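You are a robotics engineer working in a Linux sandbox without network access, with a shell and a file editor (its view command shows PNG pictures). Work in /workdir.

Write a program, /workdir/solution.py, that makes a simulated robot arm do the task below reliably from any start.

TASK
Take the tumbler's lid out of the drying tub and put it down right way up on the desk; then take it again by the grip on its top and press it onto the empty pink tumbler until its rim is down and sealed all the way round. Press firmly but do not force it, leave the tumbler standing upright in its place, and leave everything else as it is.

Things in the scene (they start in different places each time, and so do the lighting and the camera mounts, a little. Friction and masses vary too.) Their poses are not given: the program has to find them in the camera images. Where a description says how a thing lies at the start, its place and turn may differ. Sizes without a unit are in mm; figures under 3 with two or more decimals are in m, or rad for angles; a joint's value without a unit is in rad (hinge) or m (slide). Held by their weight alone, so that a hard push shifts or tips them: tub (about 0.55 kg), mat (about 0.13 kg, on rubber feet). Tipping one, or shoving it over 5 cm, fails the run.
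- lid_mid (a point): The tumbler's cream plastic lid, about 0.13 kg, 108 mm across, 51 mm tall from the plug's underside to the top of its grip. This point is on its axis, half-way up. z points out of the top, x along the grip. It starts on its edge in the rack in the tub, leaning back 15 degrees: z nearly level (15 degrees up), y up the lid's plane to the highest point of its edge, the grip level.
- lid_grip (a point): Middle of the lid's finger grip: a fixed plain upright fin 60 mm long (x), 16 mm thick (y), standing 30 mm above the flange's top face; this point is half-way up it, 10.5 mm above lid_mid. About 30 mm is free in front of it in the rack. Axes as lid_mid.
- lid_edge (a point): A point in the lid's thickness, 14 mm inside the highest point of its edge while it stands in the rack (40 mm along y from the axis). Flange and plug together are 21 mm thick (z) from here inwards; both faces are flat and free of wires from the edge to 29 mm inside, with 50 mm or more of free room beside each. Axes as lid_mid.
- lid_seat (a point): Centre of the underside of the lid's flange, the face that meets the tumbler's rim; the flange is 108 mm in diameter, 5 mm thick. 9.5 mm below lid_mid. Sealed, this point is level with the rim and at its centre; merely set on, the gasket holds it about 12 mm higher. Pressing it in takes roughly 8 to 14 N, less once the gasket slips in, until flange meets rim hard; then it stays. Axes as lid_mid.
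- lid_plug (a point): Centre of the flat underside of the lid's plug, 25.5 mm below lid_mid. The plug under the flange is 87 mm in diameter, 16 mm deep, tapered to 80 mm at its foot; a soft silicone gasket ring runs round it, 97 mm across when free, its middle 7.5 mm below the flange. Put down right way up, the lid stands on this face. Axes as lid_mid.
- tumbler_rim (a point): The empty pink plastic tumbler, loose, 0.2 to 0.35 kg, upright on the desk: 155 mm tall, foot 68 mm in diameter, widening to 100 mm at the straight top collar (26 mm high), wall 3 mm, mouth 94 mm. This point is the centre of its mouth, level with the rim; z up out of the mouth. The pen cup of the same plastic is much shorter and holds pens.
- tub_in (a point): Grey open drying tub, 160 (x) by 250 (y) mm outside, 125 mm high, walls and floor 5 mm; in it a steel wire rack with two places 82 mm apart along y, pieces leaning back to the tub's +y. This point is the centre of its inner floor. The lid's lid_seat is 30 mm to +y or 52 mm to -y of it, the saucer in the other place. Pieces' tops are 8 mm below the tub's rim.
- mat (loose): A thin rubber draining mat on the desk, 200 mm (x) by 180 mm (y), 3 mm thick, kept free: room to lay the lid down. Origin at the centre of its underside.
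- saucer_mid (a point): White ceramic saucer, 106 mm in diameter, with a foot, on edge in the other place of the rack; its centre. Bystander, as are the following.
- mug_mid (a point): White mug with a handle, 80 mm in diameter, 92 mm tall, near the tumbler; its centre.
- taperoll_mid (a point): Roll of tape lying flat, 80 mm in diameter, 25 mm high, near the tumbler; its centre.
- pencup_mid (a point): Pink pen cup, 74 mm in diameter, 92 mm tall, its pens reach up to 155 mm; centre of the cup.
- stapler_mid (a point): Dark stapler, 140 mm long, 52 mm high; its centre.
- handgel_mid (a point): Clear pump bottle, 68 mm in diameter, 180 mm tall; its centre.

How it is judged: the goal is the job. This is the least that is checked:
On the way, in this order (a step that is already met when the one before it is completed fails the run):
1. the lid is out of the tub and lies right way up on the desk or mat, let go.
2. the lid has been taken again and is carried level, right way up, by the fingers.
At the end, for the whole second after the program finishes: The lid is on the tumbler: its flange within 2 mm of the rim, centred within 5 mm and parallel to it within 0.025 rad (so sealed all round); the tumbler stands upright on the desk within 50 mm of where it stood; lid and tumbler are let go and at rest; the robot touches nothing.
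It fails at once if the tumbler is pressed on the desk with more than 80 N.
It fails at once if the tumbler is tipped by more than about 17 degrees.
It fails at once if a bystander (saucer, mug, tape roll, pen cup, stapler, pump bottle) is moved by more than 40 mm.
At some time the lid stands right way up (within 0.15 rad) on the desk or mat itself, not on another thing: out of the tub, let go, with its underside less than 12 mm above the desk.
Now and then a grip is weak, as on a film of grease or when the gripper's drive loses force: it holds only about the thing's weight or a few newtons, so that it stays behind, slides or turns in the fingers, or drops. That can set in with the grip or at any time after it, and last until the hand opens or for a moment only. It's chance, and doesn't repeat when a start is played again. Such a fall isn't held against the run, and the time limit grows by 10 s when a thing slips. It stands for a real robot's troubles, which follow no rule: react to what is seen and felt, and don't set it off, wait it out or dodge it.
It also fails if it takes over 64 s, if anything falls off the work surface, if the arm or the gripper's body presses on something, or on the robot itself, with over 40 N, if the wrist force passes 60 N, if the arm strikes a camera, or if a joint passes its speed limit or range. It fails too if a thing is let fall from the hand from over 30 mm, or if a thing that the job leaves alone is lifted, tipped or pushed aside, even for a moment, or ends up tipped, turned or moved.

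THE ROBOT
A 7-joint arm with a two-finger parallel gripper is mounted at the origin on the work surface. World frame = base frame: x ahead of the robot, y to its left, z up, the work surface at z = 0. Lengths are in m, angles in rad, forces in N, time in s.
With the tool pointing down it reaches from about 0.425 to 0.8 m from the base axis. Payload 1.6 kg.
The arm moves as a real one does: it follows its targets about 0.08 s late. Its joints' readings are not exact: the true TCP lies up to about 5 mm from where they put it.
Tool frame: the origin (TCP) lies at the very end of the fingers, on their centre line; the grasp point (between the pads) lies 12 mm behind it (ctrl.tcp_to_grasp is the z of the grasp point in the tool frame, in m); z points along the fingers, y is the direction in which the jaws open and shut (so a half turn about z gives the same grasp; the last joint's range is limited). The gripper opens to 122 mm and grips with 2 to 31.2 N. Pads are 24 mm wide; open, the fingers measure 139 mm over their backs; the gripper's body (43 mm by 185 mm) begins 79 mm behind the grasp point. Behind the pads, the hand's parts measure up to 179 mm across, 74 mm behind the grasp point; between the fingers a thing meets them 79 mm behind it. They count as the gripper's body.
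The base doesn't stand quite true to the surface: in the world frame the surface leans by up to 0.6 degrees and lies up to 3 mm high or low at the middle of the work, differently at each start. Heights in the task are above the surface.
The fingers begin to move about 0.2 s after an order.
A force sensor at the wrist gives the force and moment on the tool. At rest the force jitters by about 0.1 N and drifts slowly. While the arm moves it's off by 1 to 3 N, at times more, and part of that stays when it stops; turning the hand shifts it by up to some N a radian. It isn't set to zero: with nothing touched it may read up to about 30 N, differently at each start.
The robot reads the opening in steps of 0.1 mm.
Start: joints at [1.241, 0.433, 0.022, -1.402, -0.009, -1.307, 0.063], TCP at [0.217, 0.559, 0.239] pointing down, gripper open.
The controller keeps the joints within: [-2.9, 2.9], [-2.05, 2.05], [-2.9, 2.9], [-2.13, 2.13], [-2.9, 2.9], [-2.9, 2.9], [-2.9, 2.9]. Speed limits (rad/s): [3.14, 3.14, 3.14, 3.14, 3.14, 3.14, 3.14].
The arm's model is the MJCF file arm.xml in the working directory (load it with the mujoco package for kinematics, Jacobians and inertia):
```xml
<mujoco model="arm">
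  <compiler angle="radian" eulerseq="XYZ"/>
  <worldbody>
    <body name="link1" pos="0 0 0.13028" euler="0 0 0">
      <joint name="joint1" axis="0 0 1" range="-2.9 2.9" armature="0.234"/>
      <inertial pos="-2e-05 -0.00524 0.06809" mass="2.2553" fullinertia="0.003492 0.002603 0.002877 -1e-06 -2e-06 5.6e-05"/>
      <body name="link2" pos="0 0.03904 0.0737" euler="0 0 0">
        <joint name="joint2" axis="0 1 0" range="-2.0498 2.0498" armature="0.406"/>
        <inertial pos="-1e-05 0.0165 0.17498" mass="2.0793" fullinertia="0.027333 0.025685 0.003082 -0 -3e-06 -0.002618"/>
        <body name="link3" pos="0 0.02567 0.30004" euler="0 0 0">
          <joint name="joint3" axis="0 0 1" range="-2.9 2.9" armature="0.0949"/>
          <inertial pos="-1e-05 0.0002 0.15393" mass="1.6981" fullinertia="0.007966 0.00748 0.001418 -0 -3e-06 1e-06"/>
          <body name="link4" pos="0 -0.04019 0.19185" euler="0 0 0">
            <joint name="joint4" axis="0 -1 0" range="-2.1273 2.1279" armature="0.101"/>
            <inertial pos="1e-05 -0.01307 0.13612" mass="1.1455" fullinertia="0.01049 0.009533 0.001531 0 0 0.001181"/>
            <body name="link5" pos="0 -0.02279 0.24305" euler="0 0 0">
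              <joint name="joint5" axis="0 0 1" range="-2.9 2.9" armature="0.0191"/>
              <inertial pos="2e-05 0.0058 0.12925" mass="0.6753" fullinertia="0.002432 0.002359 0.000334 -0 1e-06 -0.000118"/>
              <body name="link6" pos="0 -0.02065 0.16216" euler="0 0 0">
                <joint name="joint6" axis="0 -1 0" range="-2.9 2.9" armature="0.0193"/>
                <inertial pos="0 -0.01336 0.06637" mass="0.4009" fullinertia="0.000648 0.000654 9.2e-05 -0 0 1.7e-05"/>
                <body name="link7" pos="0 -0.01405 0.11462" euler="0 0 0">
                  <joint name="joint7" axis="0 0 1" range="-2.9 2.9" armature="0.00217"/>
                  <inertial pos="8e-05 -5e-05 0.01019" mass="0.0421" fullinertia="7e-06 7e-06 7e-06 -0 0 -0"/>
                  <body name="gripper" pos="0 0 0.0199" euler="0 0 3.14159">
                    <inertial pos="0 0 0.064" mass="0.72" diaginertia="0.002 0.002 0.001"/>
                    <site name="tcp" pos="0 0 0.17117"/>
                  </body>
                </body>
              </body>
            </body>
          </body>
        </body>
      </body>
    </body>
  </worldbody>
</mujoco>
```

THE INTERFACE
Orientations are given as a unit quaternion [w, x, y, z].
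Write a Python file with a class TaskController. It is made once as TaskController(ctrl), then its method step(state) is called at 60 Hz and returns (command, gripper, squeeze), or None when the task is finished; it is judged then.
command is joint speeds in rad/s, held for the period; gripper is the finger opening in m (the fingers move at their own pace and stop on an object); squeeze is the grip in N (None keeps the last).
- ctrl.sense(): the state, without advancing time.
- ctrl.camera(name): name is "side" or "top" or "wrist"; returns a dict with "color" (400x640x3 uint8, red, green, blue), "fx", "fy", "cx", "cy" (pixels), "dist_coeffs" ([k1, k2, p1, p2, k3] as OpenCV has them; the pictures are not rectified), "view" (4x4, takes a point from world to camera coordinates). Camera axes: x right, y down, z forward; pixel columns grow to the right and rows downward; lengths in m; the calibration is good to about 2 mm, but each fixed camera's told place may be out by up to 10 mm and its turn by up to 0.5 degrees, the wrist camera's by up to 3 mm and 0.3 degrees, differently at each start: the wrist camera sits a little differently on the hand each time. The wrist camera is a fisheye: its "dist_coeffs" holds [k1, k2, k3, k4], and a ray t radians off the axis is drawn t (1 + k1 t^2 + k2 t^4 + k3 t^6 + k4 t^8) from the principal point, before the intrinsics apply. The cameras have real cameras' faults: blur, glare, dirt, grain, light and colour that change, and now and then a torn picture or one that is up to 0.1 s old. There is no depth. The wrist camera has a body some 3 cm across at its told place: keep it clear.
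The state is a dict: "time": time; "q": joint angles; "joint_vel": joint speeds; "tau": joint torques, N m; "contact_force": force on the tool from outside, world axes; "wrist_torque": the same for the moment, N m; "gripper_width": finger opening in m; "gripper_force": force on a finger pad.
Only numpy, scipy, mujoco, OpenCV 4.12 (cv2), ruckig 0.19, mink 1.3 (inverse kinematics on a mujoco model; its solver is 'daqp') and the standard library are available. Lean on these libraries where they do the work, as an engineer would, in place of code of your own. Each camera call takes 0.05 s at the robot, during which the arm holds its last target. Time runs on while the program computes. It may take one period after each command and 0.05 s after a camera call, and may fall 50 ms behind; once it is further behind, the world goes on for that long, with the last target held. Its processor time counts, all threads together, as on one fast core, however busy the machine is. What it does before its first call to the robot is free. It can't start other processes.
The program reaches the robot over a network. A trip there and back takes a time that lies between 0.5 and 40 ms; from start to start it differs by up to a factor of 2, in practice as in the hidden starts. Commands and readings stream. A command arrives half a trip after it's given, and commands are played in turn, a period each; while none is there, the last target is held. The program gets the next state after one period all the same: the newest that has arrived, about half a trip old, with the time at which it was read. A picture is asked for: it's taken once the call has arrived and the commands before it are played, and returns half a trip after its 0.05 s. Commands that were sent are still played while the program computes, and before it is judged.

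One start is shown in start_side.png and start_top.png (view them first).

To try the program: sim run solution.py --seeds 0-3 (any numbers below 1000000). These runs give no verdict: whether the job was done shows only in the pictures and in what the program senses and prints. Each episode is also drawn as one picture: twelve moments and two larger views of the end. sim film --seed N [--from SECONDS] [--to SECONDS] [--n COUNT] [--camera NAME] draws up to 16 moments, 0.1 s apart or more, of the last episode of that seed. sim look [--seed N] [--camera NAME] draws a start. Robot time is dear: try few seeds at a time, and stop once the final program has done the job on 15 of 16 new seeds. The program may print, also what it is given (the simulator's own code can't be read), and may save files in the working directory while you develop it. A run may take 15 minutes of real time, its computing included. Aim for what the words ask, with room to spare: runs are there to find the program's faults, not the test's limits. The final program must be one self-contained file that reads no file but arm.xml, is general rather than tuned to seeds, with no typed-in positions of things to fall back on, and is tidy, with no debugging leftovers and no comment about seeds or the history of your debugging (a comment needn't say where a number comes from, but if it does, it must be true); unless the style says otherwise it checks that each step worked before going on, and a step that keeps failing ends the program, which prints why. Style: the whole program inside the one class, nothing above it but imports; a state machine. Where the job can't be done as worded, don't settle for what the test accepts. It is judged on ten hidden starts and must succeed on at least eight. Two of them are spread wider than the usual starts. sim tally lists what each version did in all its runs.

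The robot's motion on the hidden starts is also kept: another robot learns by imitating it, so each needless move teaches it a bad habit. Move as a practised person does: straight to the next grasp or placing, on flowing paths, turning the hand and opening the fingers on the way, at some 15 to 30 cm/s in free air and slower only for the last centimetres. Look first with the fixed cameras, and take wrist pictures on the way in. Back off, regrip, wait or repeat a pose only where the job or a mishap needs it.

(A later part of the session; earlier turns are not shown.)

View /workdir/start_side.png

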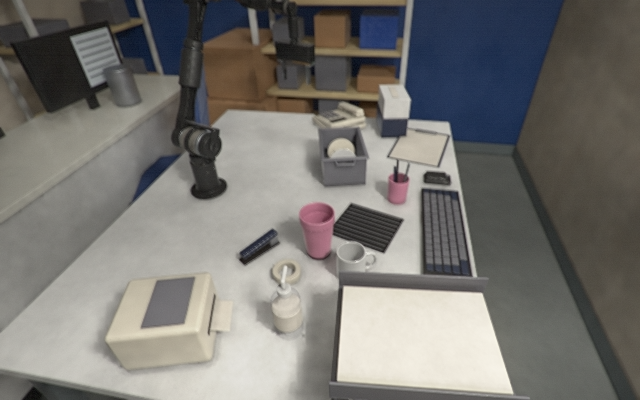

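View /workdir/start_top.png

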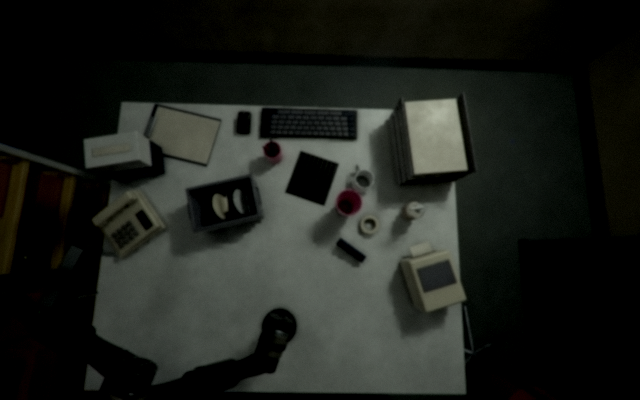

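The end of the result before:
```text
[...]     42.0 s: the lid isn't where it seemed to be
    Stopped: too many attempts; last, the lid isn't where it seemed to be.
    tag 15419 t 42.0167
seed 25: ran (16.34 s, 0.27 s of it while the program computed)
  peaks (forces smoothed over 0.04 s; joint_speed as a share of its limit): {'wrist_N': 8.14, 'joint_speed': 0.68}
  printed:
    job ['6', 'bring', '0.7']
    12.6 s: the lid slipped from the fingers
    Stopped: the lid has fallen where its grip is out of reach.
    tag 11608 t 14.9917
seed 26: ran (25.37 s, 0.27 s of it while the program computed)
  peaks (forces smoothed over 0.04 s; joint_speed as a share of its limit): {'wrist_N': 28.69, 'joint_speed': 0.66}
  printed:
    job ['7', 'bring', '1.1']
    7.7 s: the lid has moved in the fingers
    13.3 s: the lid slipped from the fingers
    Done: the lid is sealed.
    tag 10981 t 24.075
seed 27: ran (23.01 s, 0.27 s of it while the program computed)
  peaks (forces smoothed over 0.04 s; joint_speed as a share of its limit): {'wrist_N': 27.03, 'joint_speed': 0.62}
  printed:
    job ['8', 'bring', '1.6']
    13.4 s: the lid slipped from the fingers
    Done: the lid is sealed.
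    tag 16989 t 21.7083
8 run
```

```bash
cd /workdir; cat > dev/rp.py <<'E'
import sys,pickle,subprocess
a=[]
for t in sys.argv[1:]:
    D=pickle.load(open(f'data/run{t}.pkl','rb'));I=[i for i,p in enumerate(D['pics']) if p[2] in('search','retake')]
    I=(I+[I[-1]]*4)[:4] if I else [];a+=[f'{t}:{i}' for i in I]
subprocess.run(['python','dev/pic.py']+a)
E
for t in 20039 14226 16462 15419 11608; do echo == $t; sed -n '/dropped/,$p' data/run$t.txt | grep -v flange | cut -c1-95 | head -24; done; python dev/rp.py 20039 14226 16462 15419 11608
```

View /workdir/m.png

```text
== 20039
dropped at [409.1 295.4 179.5 -80.2  23.9  -0.5]
5.53 -> search 
   7.47 pic8 _lid_edges 0.42 [407.6 286.2  45.3  26.3   0.2   0.2] hand: [  19.9   -8.2 -183.1 
   7.58 pic8 _lid_edges 0.33 [442.  522.  127.8  -8.2  -0.2   0. ] hand: [-219.3   67.7 -157.9 
   7.70 pic8 _lid_edges 0.29 [ 403.2  291.1   55.7 -153.6    1.7   21.5] hand: [  11.9  -11.6 -
   7.82 pic8 _lid_edges 0.43 [405.6 298.1  35.3  19.6 -17.   70.2] hand: [  10.6   -8.1 -195.7 
   7.93 pic8 _lid_edges 0.39 [ 395.2  301.5   35.5 -140.9    5.5   22.2] hand: [   5.4  -17.7 -
7.93 -> retake 
7.93 -> failed 
== 14226
dropped at [486.4 216.3 222.6 -92.7   2.1  -0.5]
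6.21 -> search 
   8.23 pic8 _lid_edges 0.49 [468.5 250.9  77.4 146.7  28.9  12.8] hand: [ -87.9  -99.1 -182.1 
   8.35 pic8 _lid_edges 0.37 [469.2 259.9  61.4  18.3 -39.8  92.4] hand: [ -96.4 -102.2 -198.1 
   8.47 pic8 _lid_edges 0.38 [474.9 259.7  46.4  32.2 -18.7  81.4] hand: [ -98.7  -97.  -213.1 
   8.58 pic8 _lid_edges 0.17 [910.8 140.1 124.7  36.2  -0.1   0.2] hand: [-172.3  348.9 -134.2 
   8.70 pic8 _lid_edges 0.49 [467.5 255.6  70.8 146.9  27.6  12.4] hand: [ -91.8 -102.  -188.7 
8.70 -> retake 
   11.30 pic9 _lid_edges 0.31 [479.6 246.9 100.4 109.5  33.  -10.6] hand: [  9.1 -21.  -89.7  5
13.15 -> search 
   13.80 pic10 _lid_edges 0.26 [484.9 232.9 105.3 108.9  32.6 -10.1] hand: [  1.  -11.5 -20.8  
   16.33 pic11 _lid_edges 0.32 [487.4 249.1   6.7 -38.9  -0.1   0. ] hand: [ 120.8    5.8 -197.
   16.45 pic11 _lid_edges 0.54 [487.5 228.1  58.7  24.1  -5.1  60.7] hand: [ 127.    -1.1 -141.
   16.57 pic11 _lid_edges 0.49 [ 486.6  231.8   61.4 -155.1   -9.5   47.6] hand: [ 122.7   -0.6
   16.68 pic11 _lid_edges 0.38 [484.3 236.   58.6  -0.6  20.5  36. ] hand: [ 118.7   -1.2 -144.
   16.80 pic11 _lid_edges 0.34 [413.2 688.4  35.5 -59.   37.2  35. ] hand: [-309.1   94.6 -278.
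16.80 -> retake 
16.80 -> failed 
== 16462
dropped at [ 462.7  329.   217.8 -104.3   19.2   -0.5]
6.12 -> search 
   8.31 pic8 _lid_edges 0.00 [613.6 493.8 158.5 -21.7   0.    0. ] hand: [-188.7  103.4 -120.9 
   8.36 pic8 _lid_edges 0.00 [711.5 602.8  74.2  31.4   0.   84.5] hand: [-294.   170.1 -235.  
   8.47 pic8 _lid_edges 0.39 [411.2 729.4  41.8 -52.6  -6.   55.5] hand: [-330.5 -152.5 -277.3 
   8.59 pic8 _lid_edges 0.32 [ 408.8  724.4   48.3 -104.5  -68.    67.7] hand: [-326.9 -153.5 -
   8.71 pic8 _lid_edges 0.31 [434.7 566.1 107.8 -57.9   0.   -0.1] hand: [-199.7  -88.1 -175.9 
8.71 -> retake 
   11.11 pic9 _lid_edges 0.14 [407.6 730.7  40.7 118.1 -10.6 -60.5] hand: [ -24.7   -3.6 -101.2
11.11 -> search 
   11.44 pic10 _lid_edges 0.14 [404.1 729.1  42.1 129.1   5.7 -55.5] hand: [-25.3   6.  -91.3  
   13.57 pic11 _lid_edges 0.33 [497.2 351.1  11.5  74.6  -0.6  -0.1] hand: [ 304.  -115.5 -250.
   13.62 pic11 _lid_edges 0.00 [-37.3 623.7  41.4 146.    0.   44.3] hand: [-279.6 -254.6 -218.
   13.74 pic11 _lid_edges 0.37 [492.1 355.4  17.  -53.7  -5.9  12.4] hand: [ 297.3 -115.6 -245.
   13.86 pic11 _lid_edges 0.38 [478.5 377.1  48.6 -44.4 -15.3  25.8] hand: [ 272.9 -107.6 -213.
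   13.91 pic11 _lid_edges 0.00 [-36.7 623.3  43.6 149.9   0.   43.4] hand: [-278.9 -254.5 -215.
13.91 -> retake 
13.91 -> failed 
== 15419
dropped at [ 537.3 -107.1   90.6 -152.   -74.9    1.6]
7.58 -> lay (array([ 536. , -106. ,   21.5,  -60. ,    0. ,    0. ]), 0.0, array([24.4]))
   7.66 pic8 _lid_edges 0.19 [ 536.9 -106.    54.   -60.1    0.1   -0. ] hand: [-12.8   0.7  -6
   7.69 pic8 _lid_edges 0.27 [557.6 -94.4  51.2 -60.2  -0.6  29.4] hand: [-21.6   1.   16.2  89
7.72 -> search 
   8.41 pic9 _lid_edges 0.18 [ 543.4 -114.3   22.8  -59.2    0.6    0.4] hand: [-47.2   2.5  -4
   11.03 pic10 _lid_edges 0.15 [ 862.9 -101.4  154.    82.7   -0.1    0.1] hand: [-131.2  297.6
   11.14 pic10 _lid_edges 0.34 [ 541.9 -120.5  163.4   49.5   -0.2   -0. ] hand: [ 16.9  12.3 -
   11.26 pic10 _lid_edges 0.34 [ 542.2 -121.   164.6   -5.6   -0.1    0.1] hand: [ 17.3  12.8 -
   11.38 pic10 _lid_edges 0.18 [ 954.1  -67.6   98.6 -144.1    3.8   26.8] hand: [-198.8  367. 
   11.49 pic10 _lid_edges 0.17 [1034.1  -41.4   31.8 -120.2    6.1   16.7] hand: [-254.9  429.2
   12.86 pic11 _lid_edges 0.13 [885.7 -84.7 165.7  19.7  -0.    0.1] hand: [-116.   283.3  -94.
   12.97 pic11 _lid_edges 0.17 [1079.4  -14.4   27.4 -115.4    2.3   33.2] hand: [-261.2  429.8
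   13.09 pic11 _lid_edges 0.20 [997.  -40.2  92.8 140.6  -0.2  87.6] hand: [-203.2  365.7 -167.
   13.21 pic11 _lid_edges 0.15 [1015.5  -37.9   70.9  -62.8    7.1   18.7] hand: [-213.   381.6
   13.32 pic11 _lid_edges 0.17 [980.  -51.8 101.  129.7 -50.3  84.7] hand: [-185.5  355.3 -159.
   15.56 pic12 _lid_edges 0.40 [461.3 449.7 120.1 -67.   -1.7  33.4] hand: [-203.8 -121.9 -165.
   15.68 pic12 _lid_edges 0.48 [459.9 413.3 157.2  46.2 -60.5  78.5] hand: [-180.8 -107.4 -121.
   15.79 pic12 _lid_edges 0.49 [458.6 499.3  78.4  19.2  -0.2  -0.1] hand: [-235.6 -145.9 -217.
   15.91 pic12 _lid_edges 0.41 [483.5 562.4  62.9  29.4 -28.8  71. ] hand: [-297.3 -150.7 -248.
   16.02 pic12 _lid_edges 0.15 [752.8 248.1 158.   42.4   0.    0.1] hand: [-159.6  228.2 -115.
16.02 -> retake 
   17.94 pic13 _lid_edges 0.18 [455.6 491.3  74.3   9.2  -0.2  -0.2] hand: [   8.5   -6.5 -111.
17.94 -> search 
== 11608
dropped at [ 373.6   -8.9  145.  -106.4   -0.     0.5]
12.64 -> search 
   14.53 pic10 _lid_edges 0.69 [392.6 -17.3  26.4 -18.1   0.1   0.1] hand: [ -70.7  -37.  -234.
   14.64 pic10 _lid_edges 0.57 [394.8 -19.4  25.6 114.  -42.2  15.8] hand: [ -67.9  -35.7 -235.
   14.76 pic10 _lid_edges 0.62 [394.2 -20.9  35.1 -36.9  -3.6   5.8] hand: [ -66.7  -36.8 -226.
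   14.88 pic10 _lid_edges 0.68 [392.4 -17.   25.4  -9.6   1.3   0.9] hand: [ -71.1  -37.1 -235.
   14.99 pic10 _lid_edges 0.68 [393.3 -18.2  29.  161.6   0.3   0.4] hand: [ -69.6  -36.7 -232.
14.99 -> retake 
14.99 -> failed
```

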